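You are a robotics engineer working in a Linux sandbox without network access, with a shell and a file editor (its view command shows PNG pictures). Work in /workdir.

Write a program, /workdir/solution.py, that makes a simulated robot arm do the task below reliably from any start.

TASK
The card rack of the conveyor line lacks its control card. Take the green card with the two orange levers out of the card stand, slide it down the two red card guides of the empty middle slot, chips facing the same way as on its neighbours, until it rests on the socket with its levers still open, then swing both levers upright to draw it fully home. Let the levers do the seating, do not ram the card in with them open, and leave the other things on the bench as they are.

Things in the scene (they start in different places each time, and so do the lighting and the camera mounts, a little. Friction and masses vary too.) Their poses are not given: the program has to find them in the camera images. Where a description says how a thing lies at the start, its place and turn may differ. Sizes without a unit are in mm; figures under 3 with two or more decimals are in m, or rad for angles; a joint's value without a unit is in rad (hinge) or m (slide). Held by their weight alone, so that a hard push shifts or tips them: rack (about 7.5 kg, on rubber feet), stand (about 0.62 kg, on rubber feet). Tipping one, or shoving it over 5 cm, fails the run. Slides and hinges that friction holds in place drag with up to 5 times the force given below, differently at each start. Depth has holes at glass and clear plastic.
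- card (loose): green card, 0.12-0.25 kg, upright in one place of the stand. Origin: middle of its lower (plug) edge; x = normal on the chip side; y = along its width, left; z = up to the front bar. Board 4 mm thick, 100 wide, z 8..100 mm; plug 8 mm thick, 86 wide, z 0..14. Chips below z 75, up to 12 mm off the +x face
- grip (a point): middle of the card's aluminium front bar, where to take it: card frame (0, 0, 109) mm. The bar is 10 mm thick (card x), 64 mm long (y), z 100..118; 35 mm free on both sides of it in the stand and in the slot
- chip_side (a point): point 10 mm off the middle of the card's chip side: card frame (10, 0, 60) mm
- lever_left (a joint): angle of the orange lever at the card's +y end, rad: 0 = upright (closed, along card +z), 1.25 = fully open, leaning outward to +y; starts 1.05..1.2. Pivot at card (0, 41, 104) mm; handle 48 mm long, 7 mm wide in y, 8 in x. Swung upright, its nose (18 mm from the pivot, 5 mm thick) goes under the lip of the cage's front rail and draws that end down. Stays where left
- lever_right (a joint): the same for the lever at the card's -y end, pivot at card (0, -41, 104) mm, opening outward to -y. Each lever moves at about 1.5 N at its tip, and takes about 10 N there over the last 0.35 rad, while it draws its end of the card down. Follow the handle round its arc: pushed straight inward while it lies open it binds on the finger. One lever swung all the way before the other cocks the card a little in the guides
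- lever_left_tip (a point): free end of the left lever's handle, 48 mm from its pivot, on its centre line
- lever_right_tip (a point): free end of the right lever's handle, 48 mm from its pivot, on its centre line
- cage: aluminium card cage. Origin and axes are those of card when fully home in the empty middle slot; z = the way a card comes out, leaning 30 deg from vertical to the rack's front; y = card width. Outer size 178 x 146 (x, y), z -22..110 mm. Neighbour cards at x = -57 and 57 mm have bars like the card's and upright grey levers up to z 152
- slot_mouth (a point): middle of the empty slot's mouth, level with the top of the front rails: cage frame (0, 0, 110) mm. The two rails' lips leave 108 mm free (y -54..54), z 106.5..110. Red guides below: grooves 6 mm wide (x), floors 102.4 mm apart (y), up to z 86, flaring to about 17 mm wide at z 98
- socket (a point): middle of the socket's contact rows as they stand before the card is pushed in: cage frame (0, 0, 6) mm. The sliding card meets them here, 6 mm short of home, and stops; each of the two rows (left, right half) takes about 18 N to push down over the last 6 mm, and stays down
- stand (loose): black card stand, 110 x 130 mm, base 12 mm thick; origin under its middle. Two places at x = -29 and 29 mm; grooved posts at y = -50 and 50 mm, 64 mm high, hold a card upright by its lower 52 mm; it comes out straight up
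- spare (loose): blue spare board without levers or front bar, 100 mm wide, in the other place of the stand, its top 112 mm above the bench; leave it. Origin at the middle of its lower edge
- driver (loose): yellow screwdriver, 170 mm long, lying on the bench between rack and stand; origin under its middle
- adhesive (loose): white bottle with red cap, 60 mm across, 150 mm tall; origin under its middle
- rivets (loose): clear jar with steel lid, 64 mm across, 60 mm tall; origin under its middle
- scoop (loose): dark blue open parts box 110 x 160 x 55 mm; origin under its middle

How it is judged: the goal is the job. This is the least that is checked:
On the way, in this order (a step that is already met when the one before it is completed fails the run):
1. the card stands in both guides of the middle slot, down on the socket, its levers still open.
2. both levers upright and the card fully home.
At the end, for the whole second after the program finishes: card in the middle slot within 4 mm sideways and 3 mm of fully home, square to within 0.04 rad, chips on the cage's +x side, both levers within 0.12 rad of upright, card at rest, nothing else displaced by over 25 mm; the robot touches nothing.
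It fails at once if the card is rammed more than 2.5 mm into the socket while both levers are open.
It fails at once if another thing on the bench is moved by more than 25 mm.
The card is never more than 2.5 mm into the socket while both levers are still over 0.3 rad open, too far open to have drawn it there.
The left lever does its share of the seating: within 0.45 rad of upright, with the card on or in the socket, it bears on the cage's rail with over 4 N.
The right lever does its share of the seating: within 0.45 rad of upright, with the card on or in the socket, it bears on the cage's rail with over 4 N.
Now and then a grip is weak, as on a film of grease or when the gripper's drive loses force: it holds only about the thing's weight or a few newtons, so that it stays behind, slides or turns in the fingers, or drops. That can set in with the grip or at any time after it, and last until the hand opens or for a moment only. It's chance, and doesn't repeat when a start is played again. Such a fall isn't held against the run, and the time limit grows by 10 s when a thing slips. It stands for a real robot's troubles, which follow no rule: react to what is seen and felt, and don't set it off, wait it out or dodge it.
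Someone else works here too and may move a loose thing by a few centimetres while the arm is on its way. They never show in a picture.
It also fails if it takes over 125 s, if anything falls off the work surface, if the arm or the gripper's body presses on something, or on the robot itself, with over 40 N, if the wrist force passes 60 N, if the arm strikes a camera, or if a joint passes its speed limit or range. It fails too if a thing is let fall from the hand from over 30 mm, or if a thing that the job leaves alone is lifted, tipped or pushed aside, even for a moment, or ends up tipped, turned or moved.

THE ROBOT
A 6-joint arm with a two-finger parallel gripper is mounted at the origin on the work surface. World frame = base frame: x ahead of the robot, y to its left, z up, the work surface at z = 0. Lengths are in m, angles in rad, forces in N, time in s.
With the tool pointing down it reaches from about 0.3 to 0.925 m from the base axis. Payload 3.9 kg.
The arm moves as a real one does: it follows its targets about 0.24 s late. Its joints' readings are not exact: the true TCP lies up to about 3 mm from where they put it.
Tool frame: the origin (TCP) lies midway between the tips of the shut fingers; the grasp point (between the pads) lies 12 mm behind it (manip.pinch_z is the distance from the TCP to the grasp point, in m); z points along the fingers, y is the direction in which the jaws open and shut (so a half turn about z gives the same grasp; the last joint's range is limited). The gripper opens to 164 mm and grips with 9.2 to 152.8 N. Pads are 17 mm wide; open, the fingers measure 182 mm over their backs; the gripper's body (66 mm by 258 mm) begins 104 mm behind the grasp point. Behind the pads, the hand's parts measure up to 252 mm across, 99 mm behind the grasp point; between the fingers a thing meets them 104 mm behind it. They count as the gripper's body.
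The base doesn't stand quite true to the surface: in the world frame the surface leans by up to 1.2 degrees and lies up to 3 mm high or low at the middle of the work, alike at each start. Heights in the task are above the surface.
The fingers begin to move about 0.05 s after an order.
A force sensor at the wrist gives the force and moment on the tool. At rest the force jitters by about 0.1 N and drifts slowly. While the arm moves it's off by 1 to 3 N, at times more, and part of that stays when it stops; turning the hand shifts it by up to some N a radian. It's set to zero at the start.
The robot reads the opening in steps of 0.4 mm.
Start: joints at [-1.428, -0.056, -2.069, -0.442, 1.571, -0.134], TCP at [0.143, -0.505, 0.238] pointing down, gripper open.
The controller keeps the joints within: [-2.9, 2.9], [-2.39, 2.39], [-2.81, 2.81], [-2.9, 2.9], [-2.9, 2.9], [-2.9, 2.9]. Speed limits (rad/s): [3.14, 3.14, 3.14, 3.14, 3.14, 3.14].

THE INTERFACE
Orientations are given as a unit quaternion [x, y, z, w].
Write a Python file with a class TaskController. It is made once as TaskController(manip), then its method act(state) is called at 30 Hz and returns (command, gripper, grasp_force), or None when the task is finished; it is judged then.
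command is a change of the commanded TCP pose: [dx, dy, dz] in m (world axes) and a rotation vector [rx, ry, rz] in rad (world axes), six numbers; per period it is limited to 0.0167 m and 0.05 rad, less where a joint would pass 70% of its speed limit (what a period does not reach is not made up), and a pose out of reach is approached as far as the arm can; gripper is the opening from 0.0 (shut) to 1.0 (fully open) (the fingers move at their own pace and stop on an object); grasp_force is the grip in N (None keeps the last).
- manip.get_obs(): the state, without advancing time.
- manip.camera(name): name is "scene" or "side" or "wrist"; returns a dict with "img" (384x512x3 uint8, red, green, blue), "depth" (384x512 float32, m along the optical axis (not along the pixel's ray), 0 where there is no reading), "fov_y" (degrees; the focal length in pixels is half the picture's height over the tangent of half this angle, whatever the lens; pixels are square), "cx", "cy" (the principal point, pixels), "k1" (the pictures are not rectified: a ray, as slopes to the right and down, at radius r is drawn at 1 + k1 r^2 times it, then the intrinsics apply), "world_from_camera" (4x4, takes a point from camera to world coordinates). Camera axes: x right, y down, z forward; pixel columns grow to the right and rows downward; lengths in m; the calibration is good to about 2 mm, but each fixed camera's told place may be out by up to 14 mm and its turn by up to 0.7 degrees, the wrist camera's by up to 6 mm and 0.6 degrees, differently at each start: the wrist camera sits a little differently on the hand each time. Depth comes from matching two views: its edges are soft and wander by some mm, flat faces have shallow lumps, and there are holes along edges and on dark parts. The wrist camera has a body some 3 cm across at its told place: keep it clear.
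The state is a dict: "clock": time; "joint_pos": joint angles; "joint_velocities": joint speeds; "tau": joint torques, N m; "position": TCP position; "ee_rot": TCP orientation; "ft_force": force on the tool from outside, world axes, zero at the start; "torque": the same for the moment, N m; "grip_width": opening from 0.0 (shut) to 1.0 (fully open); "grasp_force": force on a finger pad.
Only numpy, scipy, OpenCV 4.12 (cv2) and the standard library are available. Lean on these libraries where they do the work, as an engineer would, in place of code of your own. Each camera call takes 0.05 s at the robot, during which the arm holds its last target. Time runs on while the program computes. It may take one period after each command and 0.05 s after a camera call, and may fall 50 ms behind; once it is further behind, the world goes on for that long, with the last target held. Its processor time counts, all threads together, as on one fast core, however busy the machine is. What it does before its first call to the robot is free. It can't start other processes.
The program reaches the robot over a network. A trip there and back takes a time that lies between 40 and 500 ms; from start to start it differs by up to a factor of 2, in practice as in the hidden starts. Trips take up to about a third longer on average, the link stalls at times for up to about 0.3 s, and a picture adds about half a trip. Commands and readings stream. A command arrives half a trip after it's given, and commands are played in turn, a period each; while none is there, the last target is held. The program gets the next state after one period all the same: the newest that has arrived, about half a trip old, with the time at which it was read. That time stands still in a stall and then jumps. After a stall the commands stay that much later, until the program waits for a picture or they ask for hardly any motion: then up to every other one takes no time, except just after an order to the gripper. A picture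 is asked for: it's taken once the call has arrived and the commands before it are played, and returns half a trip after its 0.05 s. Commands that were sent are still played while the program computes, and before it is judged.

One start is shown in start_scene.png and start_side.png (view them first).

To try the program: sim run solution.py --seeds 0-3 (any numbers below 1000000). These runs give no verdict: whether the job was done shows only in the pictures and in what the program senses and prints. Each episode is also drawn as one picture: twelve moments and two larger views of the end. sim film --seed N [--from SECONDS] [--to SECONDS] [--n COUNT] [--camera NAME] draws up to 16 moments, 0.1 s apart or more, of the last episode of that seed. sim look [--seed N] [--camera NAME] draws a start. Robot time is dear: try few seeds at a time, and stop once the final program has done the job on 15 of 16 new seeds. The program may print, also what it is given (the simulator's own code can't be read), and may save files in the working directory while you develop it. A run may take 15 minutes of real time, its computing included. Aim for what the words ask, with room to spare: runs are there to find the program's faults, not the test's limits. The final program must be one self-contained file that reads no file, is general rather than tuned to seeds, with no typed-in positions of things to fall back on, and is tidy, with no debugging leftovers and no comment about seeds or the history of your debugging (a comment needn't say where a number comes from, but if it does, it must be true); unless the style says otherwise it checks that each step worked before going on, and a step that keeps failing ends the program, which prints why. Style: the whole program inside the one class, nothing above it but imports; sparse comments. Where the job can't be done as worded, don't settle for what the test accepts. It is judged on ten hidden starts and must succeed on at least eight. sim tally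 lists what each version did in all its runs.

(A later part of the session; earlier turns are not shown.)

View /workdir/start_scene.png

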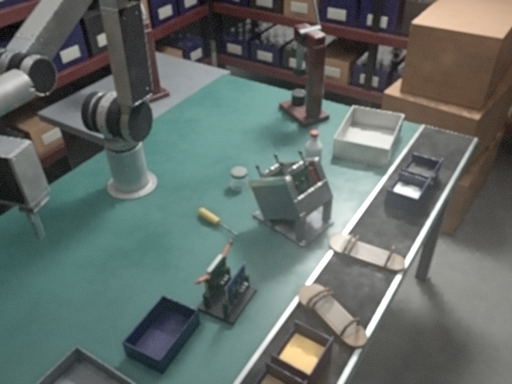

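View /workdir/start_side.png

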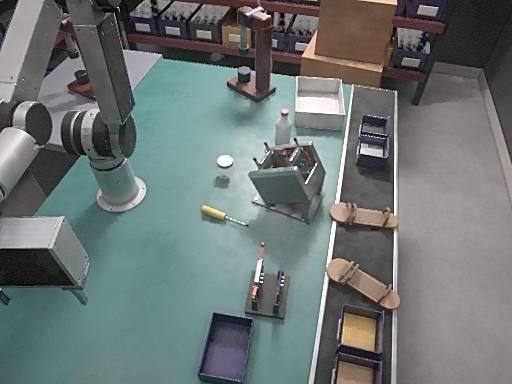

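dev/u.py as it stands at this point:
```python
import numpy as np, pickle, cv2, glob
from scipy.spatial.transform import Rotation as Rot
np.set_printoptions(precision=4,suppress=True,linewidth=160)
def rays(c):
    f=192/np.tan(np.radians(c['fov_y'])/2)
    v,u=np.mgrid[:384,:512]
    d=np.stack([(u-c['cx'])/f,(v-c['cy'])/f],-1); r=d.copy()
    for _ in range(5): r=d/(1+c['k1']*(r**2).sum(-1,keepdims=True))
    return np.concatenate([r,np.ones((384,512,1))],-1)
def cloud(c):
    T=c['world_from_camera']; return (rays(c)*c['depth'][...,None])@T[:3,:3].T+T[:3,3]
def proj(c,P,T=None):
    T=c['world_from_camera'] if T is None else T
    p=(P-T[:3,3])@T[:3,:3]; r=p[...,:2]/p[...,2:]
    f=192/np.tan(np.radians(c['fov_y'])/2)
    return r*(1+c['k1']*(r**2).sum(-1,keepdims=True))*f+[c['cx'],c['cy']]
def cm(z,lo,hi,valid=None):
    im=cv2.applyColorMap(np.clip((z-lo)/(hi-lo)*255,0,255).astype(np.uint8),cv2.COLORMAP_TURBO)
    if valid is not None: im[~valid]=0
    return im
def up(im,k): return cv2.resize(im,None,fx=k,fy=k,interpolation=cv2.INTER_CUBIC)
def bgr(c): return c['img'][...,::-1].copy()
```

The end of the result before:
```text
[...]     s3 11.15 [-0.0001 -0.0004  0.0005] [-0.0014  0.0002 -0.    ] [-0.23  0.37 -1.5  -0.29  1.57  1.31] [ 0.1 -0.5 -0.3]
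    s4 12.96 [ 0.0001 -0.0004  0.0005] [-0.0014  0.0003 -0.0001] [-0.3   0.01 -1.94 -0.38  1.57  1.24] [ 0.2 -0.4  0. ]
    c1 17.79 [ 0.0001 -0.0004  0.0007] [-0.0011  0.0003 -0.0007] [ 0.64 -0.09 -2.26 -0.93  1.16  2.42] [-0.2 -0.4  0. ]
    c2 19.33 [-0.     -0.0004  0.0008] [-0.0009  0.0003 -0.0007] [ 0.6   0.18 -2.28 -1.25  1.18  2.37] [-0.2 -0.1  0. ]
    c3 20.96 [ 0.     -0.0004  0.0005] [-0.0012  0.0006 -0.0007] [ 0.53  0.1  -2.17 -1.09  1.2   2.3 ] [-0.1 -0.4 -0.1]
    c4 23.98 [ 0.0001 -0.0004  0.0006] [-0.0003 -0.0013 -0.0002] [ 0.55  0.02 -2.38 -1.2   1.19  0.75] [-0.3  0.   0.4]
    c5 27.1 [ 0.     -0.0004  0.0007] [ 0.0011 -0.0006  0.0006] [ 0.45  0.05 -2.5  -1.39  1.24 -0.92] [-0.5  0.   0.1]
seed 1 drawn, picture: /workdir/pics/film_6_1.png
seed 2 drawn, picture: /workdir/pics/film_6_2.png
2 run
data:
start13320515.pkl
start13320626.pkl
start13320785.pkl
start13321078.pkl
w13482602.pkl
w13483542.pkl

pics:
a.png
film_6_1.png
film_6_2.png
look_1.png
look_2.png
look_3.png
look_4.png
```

```bash
cd /workdir/dev; cat > v2.py <<'E'
from u import *
fs=sorted(glob.glob('/workdir/data/w*'))
for k,f in enumerate(fs):
    d=pickle.load(open(f,'rb'))
    ims=[bgr(c) for t,c,st in d['pics'] if t[0] in 'sc' and len(t)==2]
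    cv2.imwrite(f'/workdir/pics/a{k}.png',np.vstack([np.hstack(ims[i:i+3]) for i in(0,3,6)]))
    ims=[cm(c['depth'],.15,.55,c['depth']>0) for t,c,st in d['pics'] if t[0] in 'sc' and len(t)==2]
    cv2.imwrite(f'/workdir/pics/b{k}.png',np.vstack([np.hstack(ims[i:i+3]) for i in(0,3,6)]))
E
python3 v2.py
```

View /workdir/pics/a0.png

View /workdir/pics/b0.png

View /workdir/pics/a1.png

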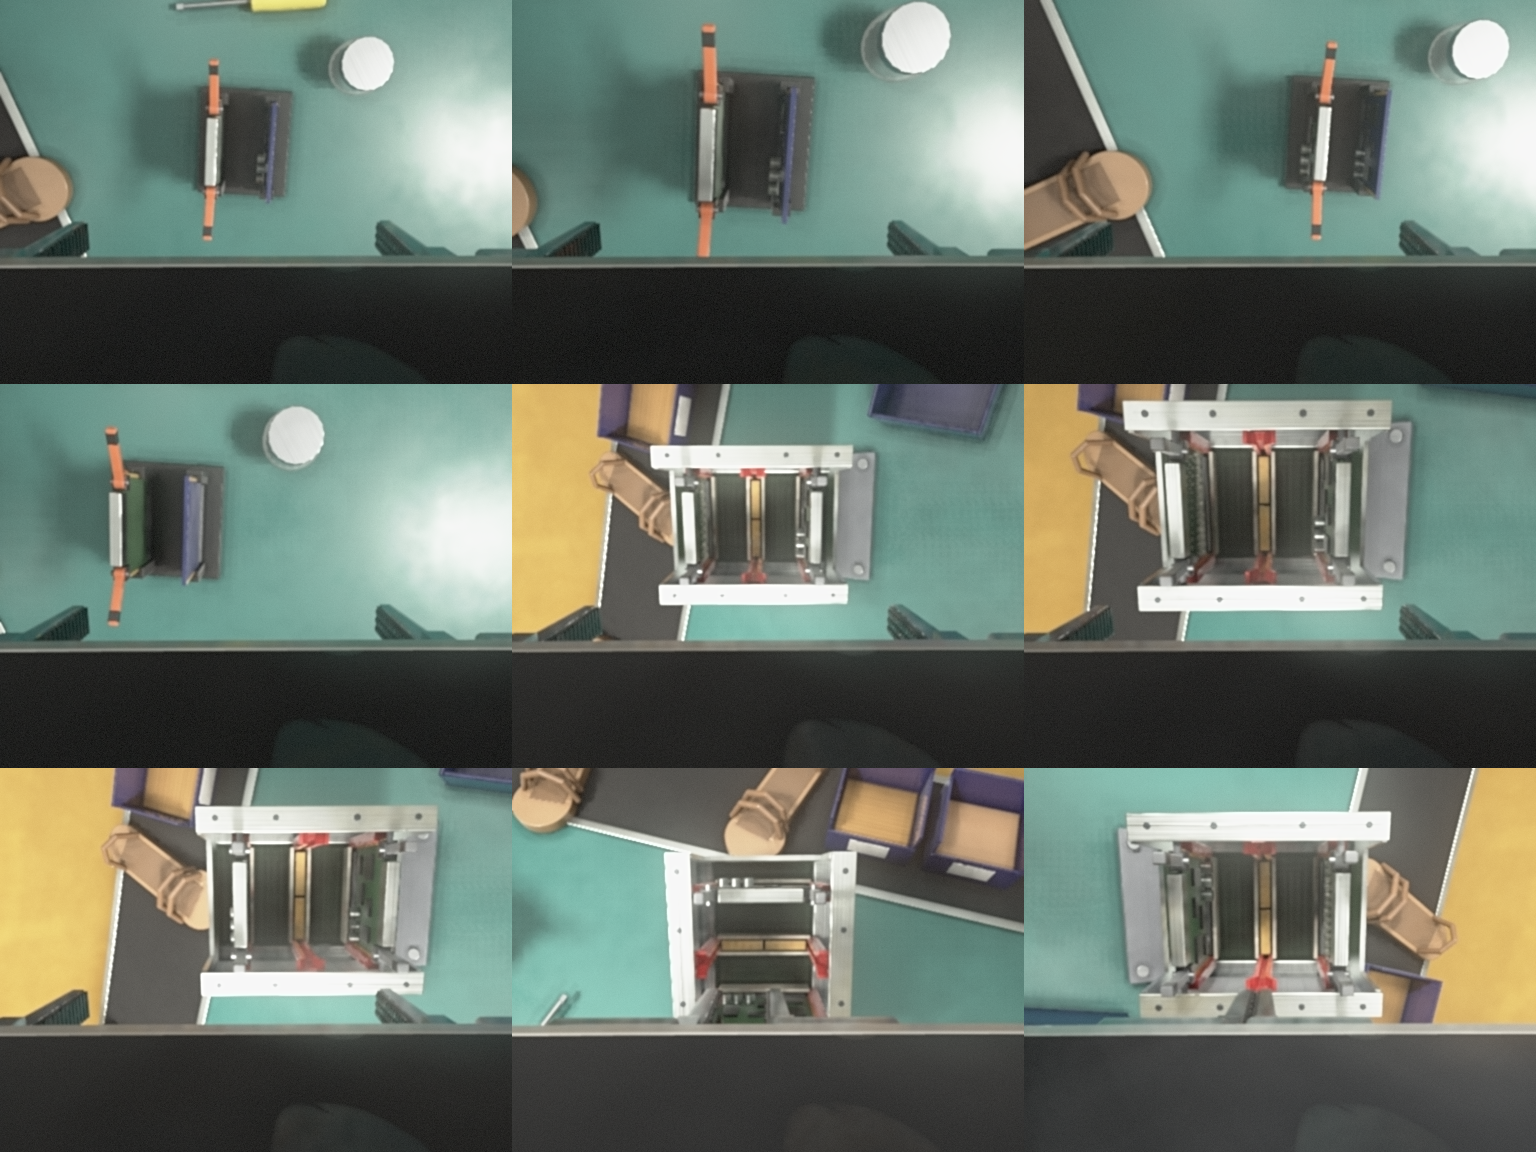

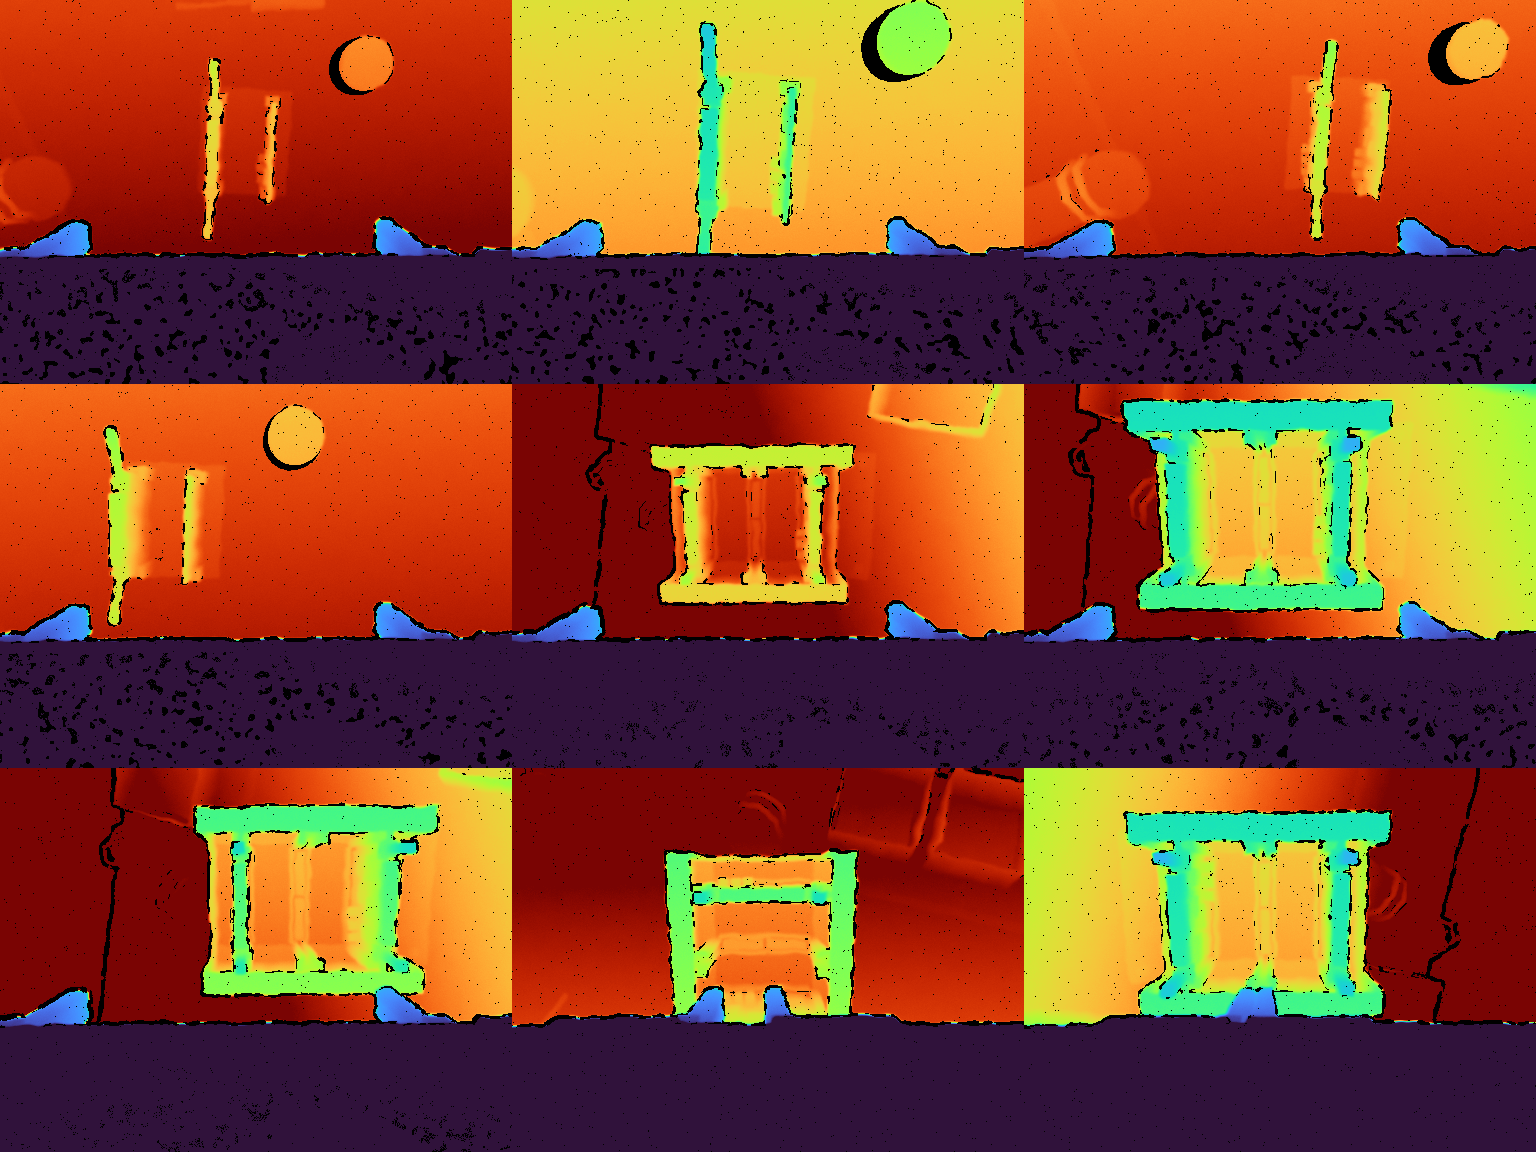

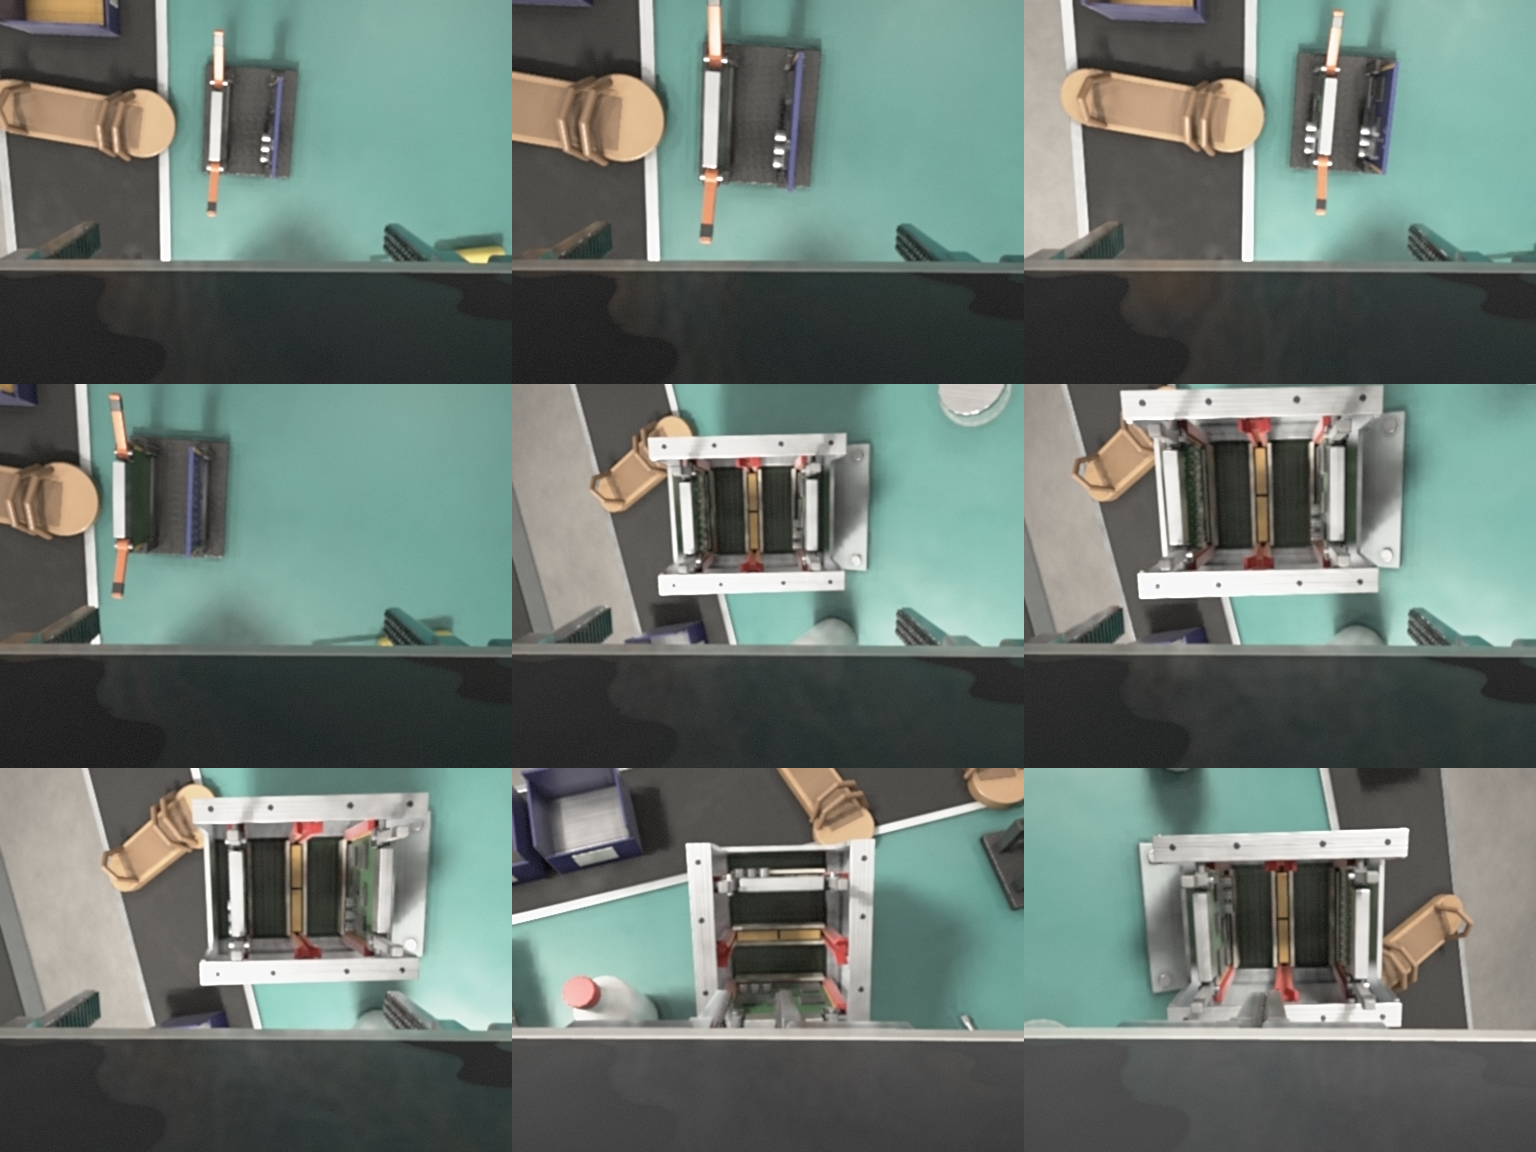

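```bash
cd /workdir/dev; cat > v3.py <<'E'
from u import *
fs=sorted(glob.glob('/workdir/data/w*'))
rows=[]
for k,f in enumerate(fs):
    d=pickle.load(open(f,'rb')); D={t:c for t,c,st in d['pics']}
    rows.append(np.hstack([up(bgr(D['c2'])[:260,80:410],2.4),up(bgr(D['s2'])[:260,100:430],2.4)]))
    rows.append(np.hstack([up(bgr(D[t])[205:265,a:a+99],4) for t,a in(('start',20),('start',360),('c4',180),('c5',180))]))
cv2.imwrite('/workdir/pics/a.png',np.vstack(rows))
E
python3 v3.py
```

View /workdir/pics/a.png

View /workdir/pics/film_6_1.png

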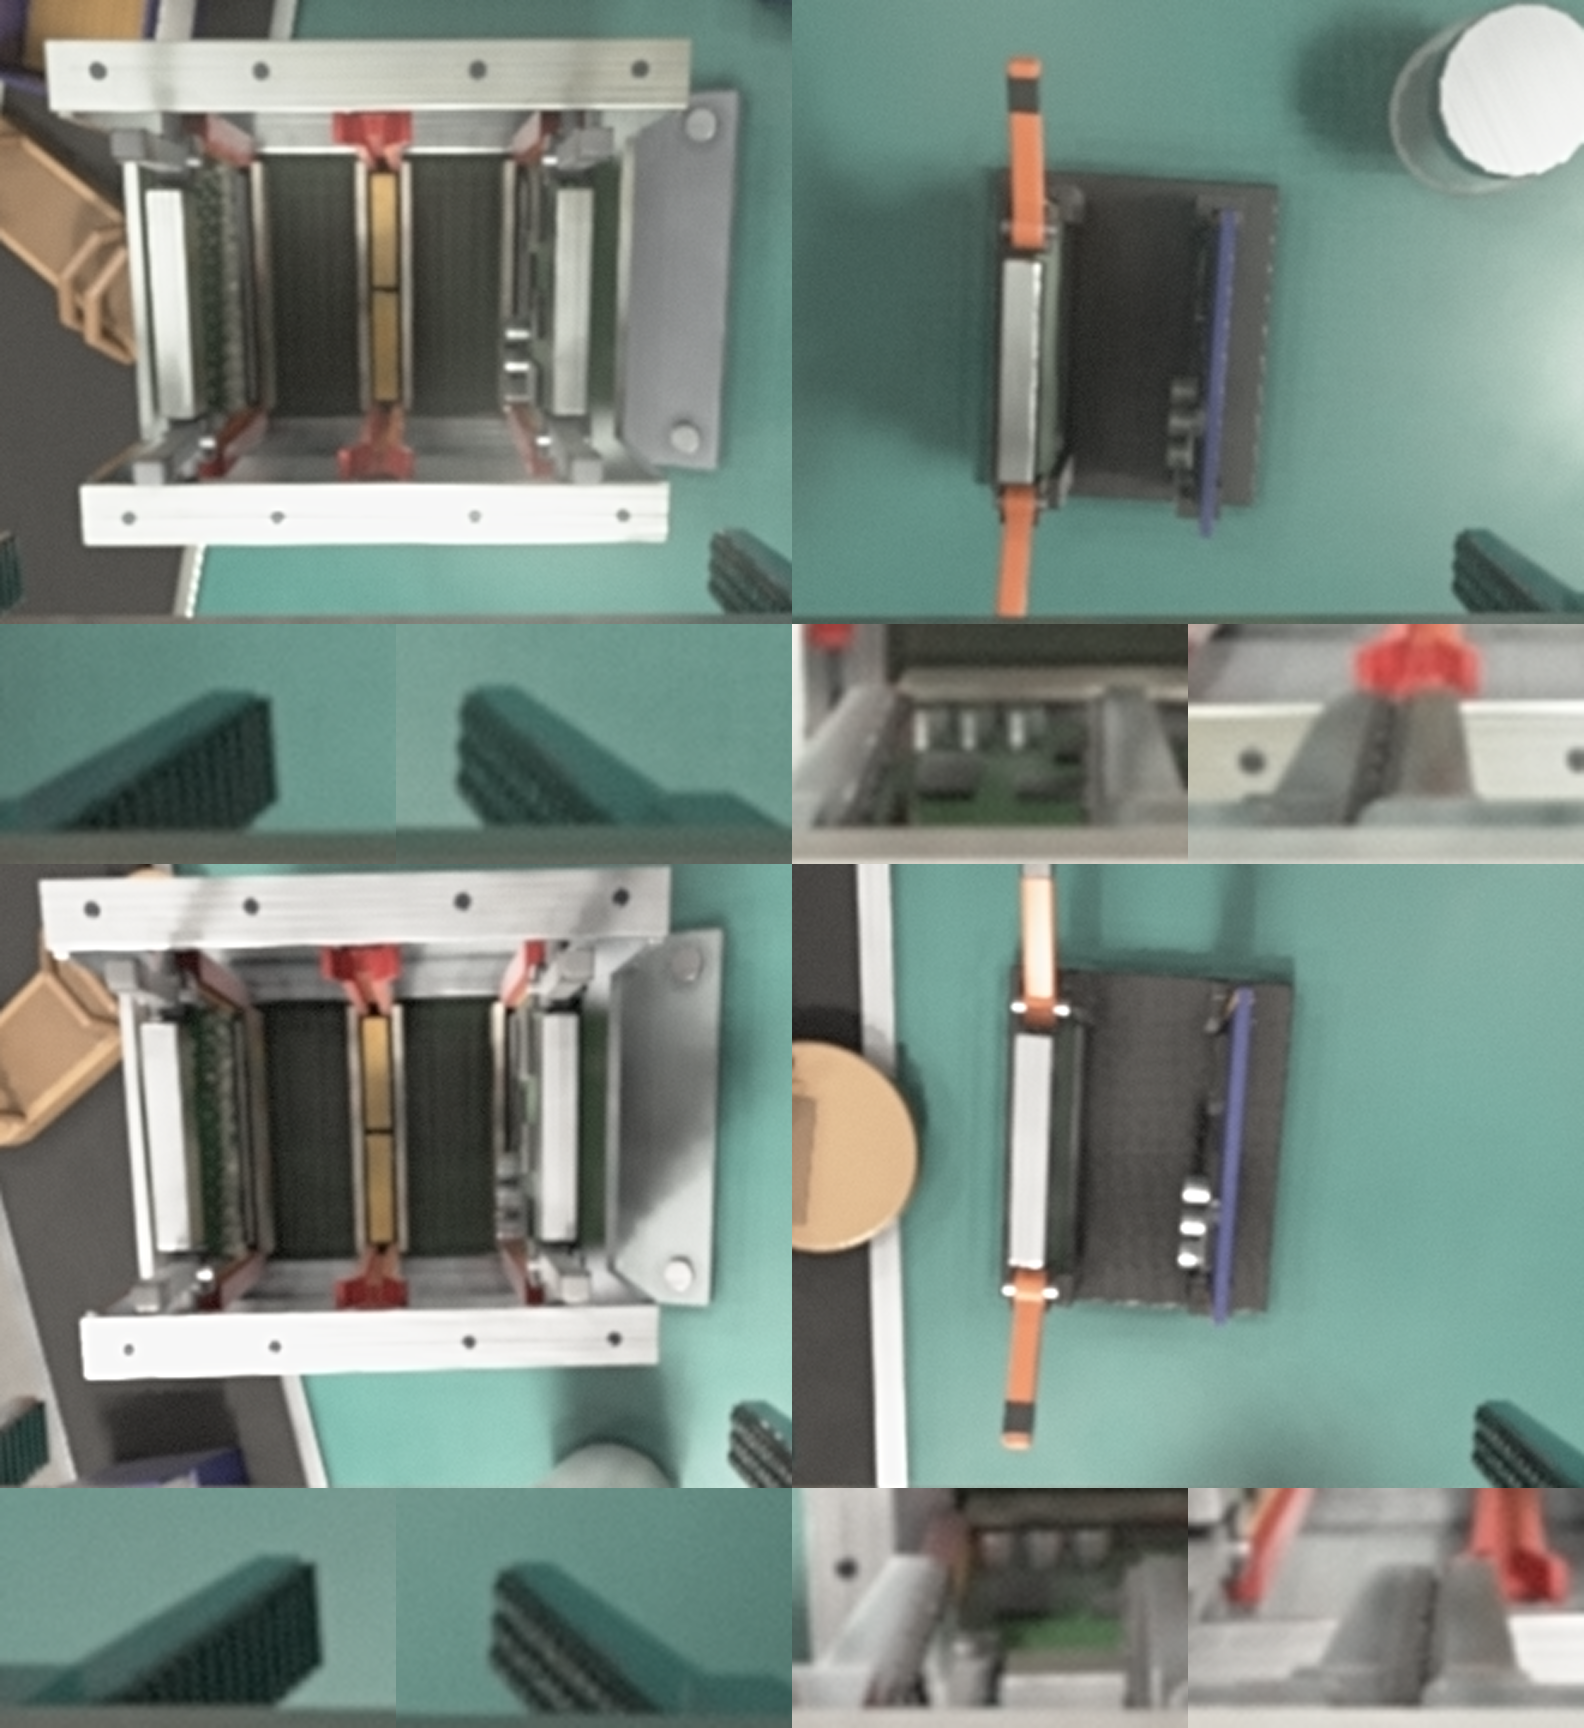

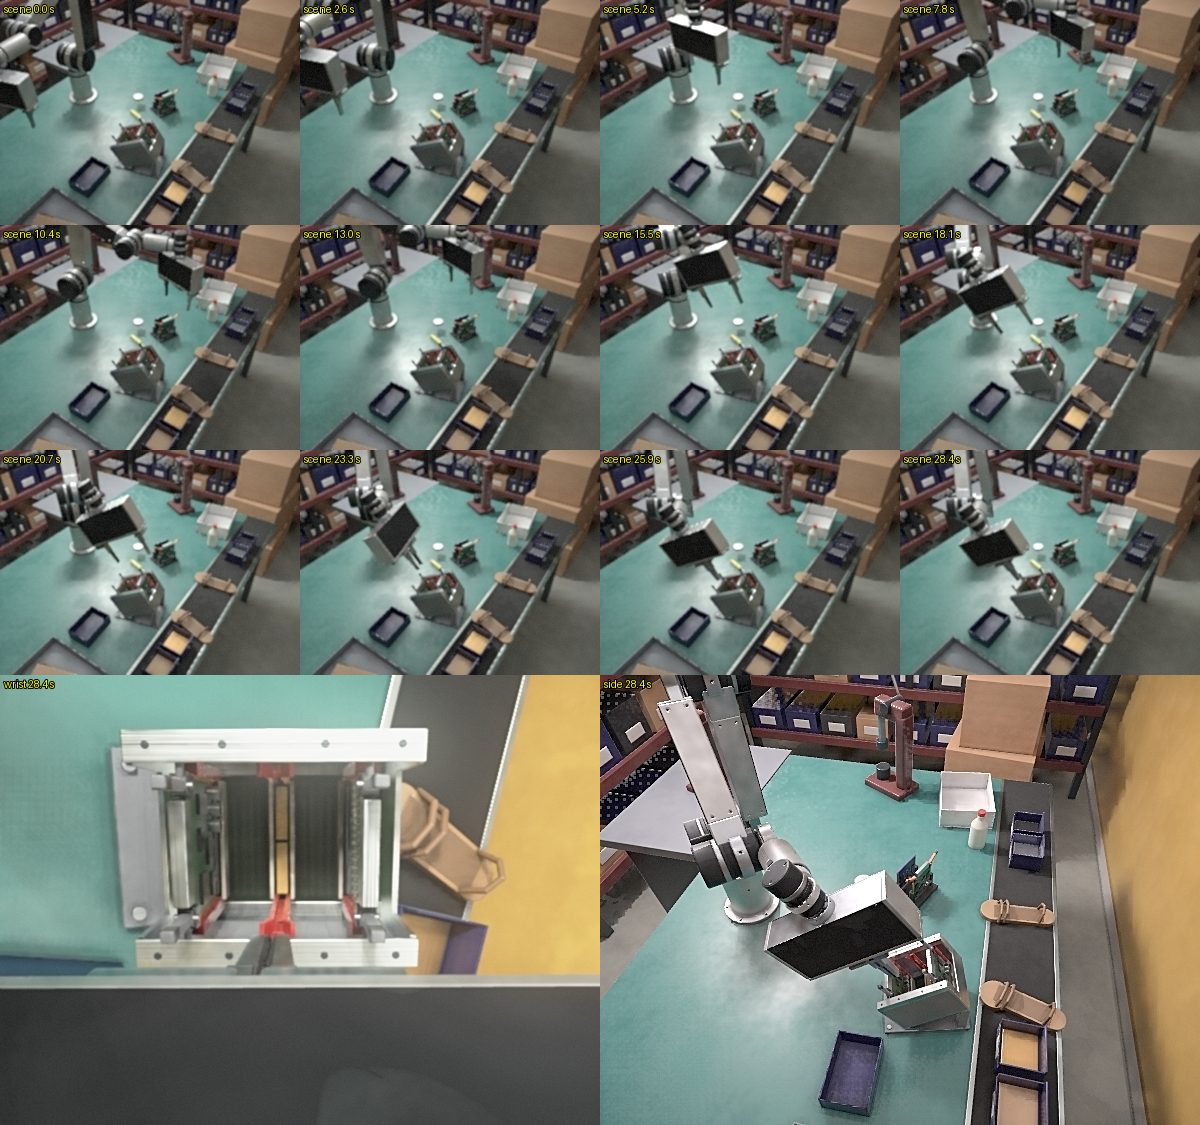

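```bash
cd /workdir/dev; cat > v4.py <<'E'
from u import *
from scipy import ndimage as ni
from scipy.optimize import least_squares
def T_(R,p):
    T=np.eye(4);T[:3,:3]=R;T[:3,3]=p;return T
def X(v): return T_(Rot.from_rotvec(v[3:]).as_matrix(),v[:3])
def ap(T,p): return p@T[:3,:3].T+T[:3,3]
inv=np.linalg.inv
def rails(c):
    P=cloud(c); ok=(c['depth']>.25)&(P[...,2]>.09)
    ok=ni.binary_erosion(ni.binary_closing(ok),iterations=2)&ok
    p=P[ok][::5]; rng=np.random.default_rng(0)
    t=p[rng.integers(len(p),size=(1500,3))]; n=np.cross(t[:,1]-t[:,0],t[:,2]-t[:,0]); n/=np.linalg.norm(n,axis=1,keepdims=True)+1e-12; n*=np.sign(n[:,2:])
    k=abs(n[:,2]-.866)<.04; n=n[k];t=t[k]
    sc=(abs(p@n.T-(t[:,0]*n).sum(1))<.0015).sum(0); i=sc.argmax(); n=n[i];o=t[i,0]
    for _ in range(3):
        q=p[abs((p-o)@n)<.002]; o=q.mean(0); n=np.linalg.svd(q-o,full_matrices=False)[2][2]; n*=np.sign(n[2])
    m=(abs((P-o)@n)<.003)&(c['depth']>0)
    m=ni.binary_opening(ni.binary_closing(m),iterations=3)
    y=np.cross([0,0,1],-n); y/=np.linalg.norm(y); x=np.cross(y,n); R=np.c_[x,y,n]
    L,k=ni.label(m); big=np.argsort(np.bincount(L.ravel())[1:])[::-1][:2]+1
    q=(P[np.isin(L,big)]-o)@R
    (cx,cy),sz,a=cv2.minAreaRect(q[:,:2].astype('f4')*1000); a=np.radians((a+45)%90-45)
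    print(sz,a,np.degrees(np.arccos(n[2])))
    return T_(R@Rot.from_euler('z',a).as_matrix(),o+R@[cx/1e3,cy/1e3,0])
S=np.array([[x,y,0] for x in(-.075,-.030,.030,.075) for y in(-.0645,.0645)])
def screws(c,T):
    g=c['img'].mean(2).astype('f4'); r=cv2.morphologyEx(g,cv2.MORPH_BLACKHAT,cv2.getStructuringElement(cv2.MORPH_ELLIPSE,(13,13)))
    sm=cv2.GaussianBlur(r,(0,0),1.8); out=[]
    for i,u in enumerate(proj(c,ap(T,S))):
        x,y=np.round(u).astype(int)
        if not(12<x<500 and 12<y<243): continue
        w=sm[y-6:y+7,x-6:x+7]; dy,dx=np.unravel_index(w.argmax(),w.shape); x+=dx-6;y+=dy-6
        w=r[y-5:y+6,x-5:x+6]; w=np.maximum(w-.4*w.max(),0); cy,cx=ni.center_of_mass(w)
        out.append((i,np.array([x+cx-5,y+cy-5]),sm[y,x]))
    return out
if __name__=='__main__':
  for f in sorted(glob.glob('/workdir/data/w*')):
    d=pickle.load(open(f,'rb')); D={t:(c,st) for t,c,st in d['pics']}
    obs=[]
    for t in('c1','c2','c3','c4','c5'):
        c,st=D[t]
        if t!='c4': T=rails(c)
        else: T=T0
        if t=='c2': T0=T
        print(t,T[:3,3],Rot.from_matrix(T[:3,:3]).as_euler('ZYX'))
        Tt=T_(Rot.from_quat(st['ee_rot']).as_matrix(),st['position']); print('  mount',(inv(Tt)@c['world_from_camera'])[:3,3])
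        for i,u,s in screws(c,T):
            P=cloud(c)[int(round(u[1])),int(round(u[0]))]
            if t in('c2','c5'):print('   ',i,u,s,ap(inv(T),P)*1e3)
            if not(t=='c4' and i<2) and not (t=='c3' and i==0): obs.append((t,i,u,c['depth'][int(round(u[1])),int(round(u[0]))]))
    def res(v):
        Sx=np.array([[x,y,0] for x in(-v[12],-v[13],v[13],v[12]) for y in(-v[14],v[14])]);r=[]
        for t,i,u,z in obs:
            c=D[t][0]; r+=list(proj(c,ap(T0@X(v[:6]),Sx[i]),c['world_from_camera']@X(v[6:12]))-u)
        return np.r_[r,v[6:9]/.004*.2,v[9:12]/.007*.2]
    s=least_squares(res,np.r_[np.zeros(12),.075,.03,.0645],loss='soft_l1',f_scale=.3,x_scale=.001)
    print(s.x*1e3); print(s.fun[:-6].reshape(-1,2).T.round(2))
    print('sd',np.sqrt(np.diag(inv(s.jac.T@s.jac)))*.2e3)
    v=s.x;Sx=np.array([[x,y,0] for x in(-v[12],-v[13],v[13],v[12]) for y in(-v[14],v[14])])
    print('dz',np.array([z-ap(inv(D[t][0]['world_from_camera']@X(v[6:12]))@T0@X(v[:6]),Sx[i])[2] for t,i,u,z in obs]).round(4)*1e3)
E
python3 v4.py
```

```text
(175.97271728515625, 141.5062713623047) 0.009938031895172726 30.269092471613433
c1 [ 0.5566 -0.2355  0.1745] [ 0.2745 -0.5283 -0.0058]
  mount [ 0.0713  0.0108 -0.2334]
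(177.21517944335938, 143.1671600341797) 0.015966884527623796 30.322651992887753
c2 [ 0.5568 -0.2355  0.1739] [ 0.2801 -0.5292 -0.0093]
  mount [ 0.0714  0.011  -0.2335]
    0 [346.2301  28.3051] 68.53695 [-74.518  -64.0808   1.2228]
    1 [339.202  214.2786] 61.050327 [-74.7138  63.6703   0.396 ]
    2 [278.6526  28.6271] 73.20081 [-30.1303 -63.7746   1.0194]
    3 [277.3798 214.6811] 38.5199 [-29.4574  63.9592   1.0048]
    4 [188.3729  29.1325] 83.30557 [ 30.1972 -64.0299   0.8958]
    5 [195.167  214.9239] 56.719948 [30.2604 63.6673  0.5401]
    6 [120.2987  29.0651] 99.009926 [ 75.3082 -64.218    0.1136]
    7 [133.1938 215.4201] 64.44176 [74.8166 62.956   1.9436]
(177.1923828125, 142.86102294921875) 0.02129688103784874 30.378351825584346
c3 [ 0.5566 -0.2364  0.1736] [ 0.2839 -0.5301 -0.0125]
  mount [ 0.0712  0.0112 -0.233 ]
c4 [ 0.5568 -0.2355  0.1739] [ 0.2801 -0.5292 -0.0093]
  mount [ 0.0713  0.011  -0.2333]
(176.33216857910156, 145.2714080810547) 0.025304206109118224 30.039755967179612
c5 [ 0.5527 -0.243   0.1702] [ 0.2852 -0.5241 -0.0146]
  mount [ 0.0713  0.011  -0.2331]
    0 [134.0429 239.5353] 65.81877 [-75.9429 -62.6936   1.0079]
    1 [122.2162  57.4396] 91.34614 [-75.2143  65.6138   1.4557]
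    2 [195.5128 239.1037] 69.86438 [-30.4899 -62.2737   1.55  ]
    3 [189.1791  57.3603] 71.6015 [-30.3717  65.3166   0.9117]
    4 [277.0675 238.6125] 72.7615 [ 28.7474 -62.9519   1.386 ]
    5 [277.9793  56.9723] 58.060486 [29.5278 64.6355  1.5638]
    6 [338.3944 238.3416] 73.94477 [ 73.3367 -62.6611   1.2829]
    7 [344.7798  56.3693] 54.52908 [74.3833 64.6732  2.0464]
[-3.9466 -2.6306 -0.258   0.4188  4.052  -9.5697  4.1233 -1.6702 -0.6246  2.2112 -1.3633  8.3201 75.1774 30.0575 64.138 ]
[[-0.17 -0.15 -0.05 -0.05  0.09  0.03  0.24  0.07  0.1  -0.04 -0.04  0.02  0.07 -0.02  0.24  0.05  0.09 -0.06  0.13  0.12  0.1   0.07 -0.06 -0.07 -0.   -0.11
  -0.14 -0.12 -0.31 -0.04 -0.02 -0.11 -0.11  0.02  0.01  0.09  0.06]
 [ 0.11 -0.08  0.19 -0.29  0.14 -0.17  0.1   0.14 -0.02  0.15  0.08  0.01 -0.1   0.15  0.02 -0.03 -0.05 -0.16 -0.18  0.02 -0.05 -0.03  0.01 -0.03 -0.16 -0.21
  -0.14 -0.2  -0.23  0.04  0.09  0.15 -0.01  0.27 -0.05  0.3   0.09]]
sd [0.0462 0.0523 4.0435 2.158  1.9923 1.1295 0.2828 0.8632 3.956  0.9577 0.8407 1.1386 0.0894 0.0503 0.0772]
dz [-1.7 -2.  -1.9 -1.3 -2.3 -2.4 -2.4 -2.2 -1.6 -0.5 -1.5 -1.2 -1.6 -1.  -1.  -2.7 -0.8 -1.5 -0.9 -1.8 -0.6 -2.4 -1.5 -2.2 -0.8 -0.5 -1.8 -0.7 -1.6 -1.4 -1.7
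 -2.  -1.1 -1.7 -1.6 -1.7 -2.1]
(175.7078399658203, 142.30020141601562) 0.00515010986141445 30.34457143434475
c1 [0.5492 0.2278 0.1692] [-0.2475 -0.5296 -0.003 ]
  mount [ 0.0713  0.0108 -0.2334]
(176.7614288330078, 143.37655639648438) 0.0073111282869186955 30.278698078047242
c2 [0.5487 0.2279 0.1683] [-0.2462 -0.5284 -0.0043]
  mount [ 0.0712  0.011  -0.2336]
    1 [335.6298 197.3667] 93.34986 [-74.8998  63.8155   1.0134]
    2 [272.3032  15.1099] 105.887505 [-29.3135 -63.1386   3.0973]
    3 [275.0465 198.7151] 88.42898 [-29.8344  64.4816   0.1954]
    4 [184.1846  17.2025] 110.41364 [ 30.3034 -63.4501   1.2031]
    5 [194.1446 200.5428] 68.87597 [30.3171 64.6981 -0.1364]
    6 [117.9095  18.4894] 105.74474 [ 74.7323 -63.4604   1.8699]
    7 [133.169  201.7631] 53.229214 [75.1415 64.1617  1.0323]
(176.3749237060547, 143.03050231933594) 0.01374300145638012 30.278190303207676
c3 [0.5489 0.228  0.1686] [-0.2403 -0.5284 -0.008 ]
  mount [ 0.0712  0.0112 -0.233 ]
c4 [0.5487 0.2279 0.1683] [-0.2462 -0.5284 -0.0043]
  mount [ 0.0713  0.011  -0.2332]
(135.60508728027344, 176.48983764648438) -0.004586229713225456 30.760711978830155
c5 [0.5518 0.2232 0.1707] [-0.2559 -0.5369  0.0027]
  mount [ 0.0713  0.011  -0.2332]
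    1 [147.9909  79.0459] 71.57824 [-74.9996  59.3565   0.4592]
    3 [212.2306  77.5329] 85.511314 [-30.2153  59.4423   0.4063]
    5 [298.2901  75.4829] 107.355385 [29.6785 60.5274  1.0157]
    7 [363.2582  73.6395] 106.82704 [74.3756 60.4041  1.709 ]
[ 2.8482 -3.7394 -0.0908  0.5702  3.4555  0.5759 -3.1879 -4.2392 -0.9058 -1.1535  1.6589  0.9693 75.1325 30.0472 64.0713]
[[ 0.29  0.01  0.    0.01  0.14  0.03  0.12  0.03  0.11  0.02 -0.08 -0.06 -0.08 -0.11  0.08 -0.19 -0.16 -0.05 -0.13 -0.15 -0.04 -0.   -0.03  0.14 -0.12  0.15
  -0.11  0.19 -0.19  0.16  0.18  0.01]
 [-0.07 -0.12  0.12  0.03  0.1  -0.11 -0.03 -0.02 -0.03 -0.15  0.02 -0.21  0.07 -0.15  0.26 -0.01  0.12  0.02  0.08 -0.03  0.   -0.03 -0.07  0.19  0.02  0.11
   0.1   0.21 -0.1  -0.06 -0.13 -0.  ]]
sd [0.0559 0.0635 4.1091 2.8001 2.6855 1.2249 0.3255 0.8878 4.0201 0.9744 0.9316 1.212  0.0967 0.0534 0.0798]
dz [-0.6 -1.  -2.3 -1.8 -1.2 -1.1 -1.3 -3.  -1.1 -2.9 -0.3 -1.3 -0.  -2.  -1.4 -0.8 -1.5 -2.4 -0.9 -2.4 -0.6 -1.9 -0.7 -1.2 -1.5 -1.2 -1.6 -0.7  0.4 -0.1 -1.6
 -2.7]
```

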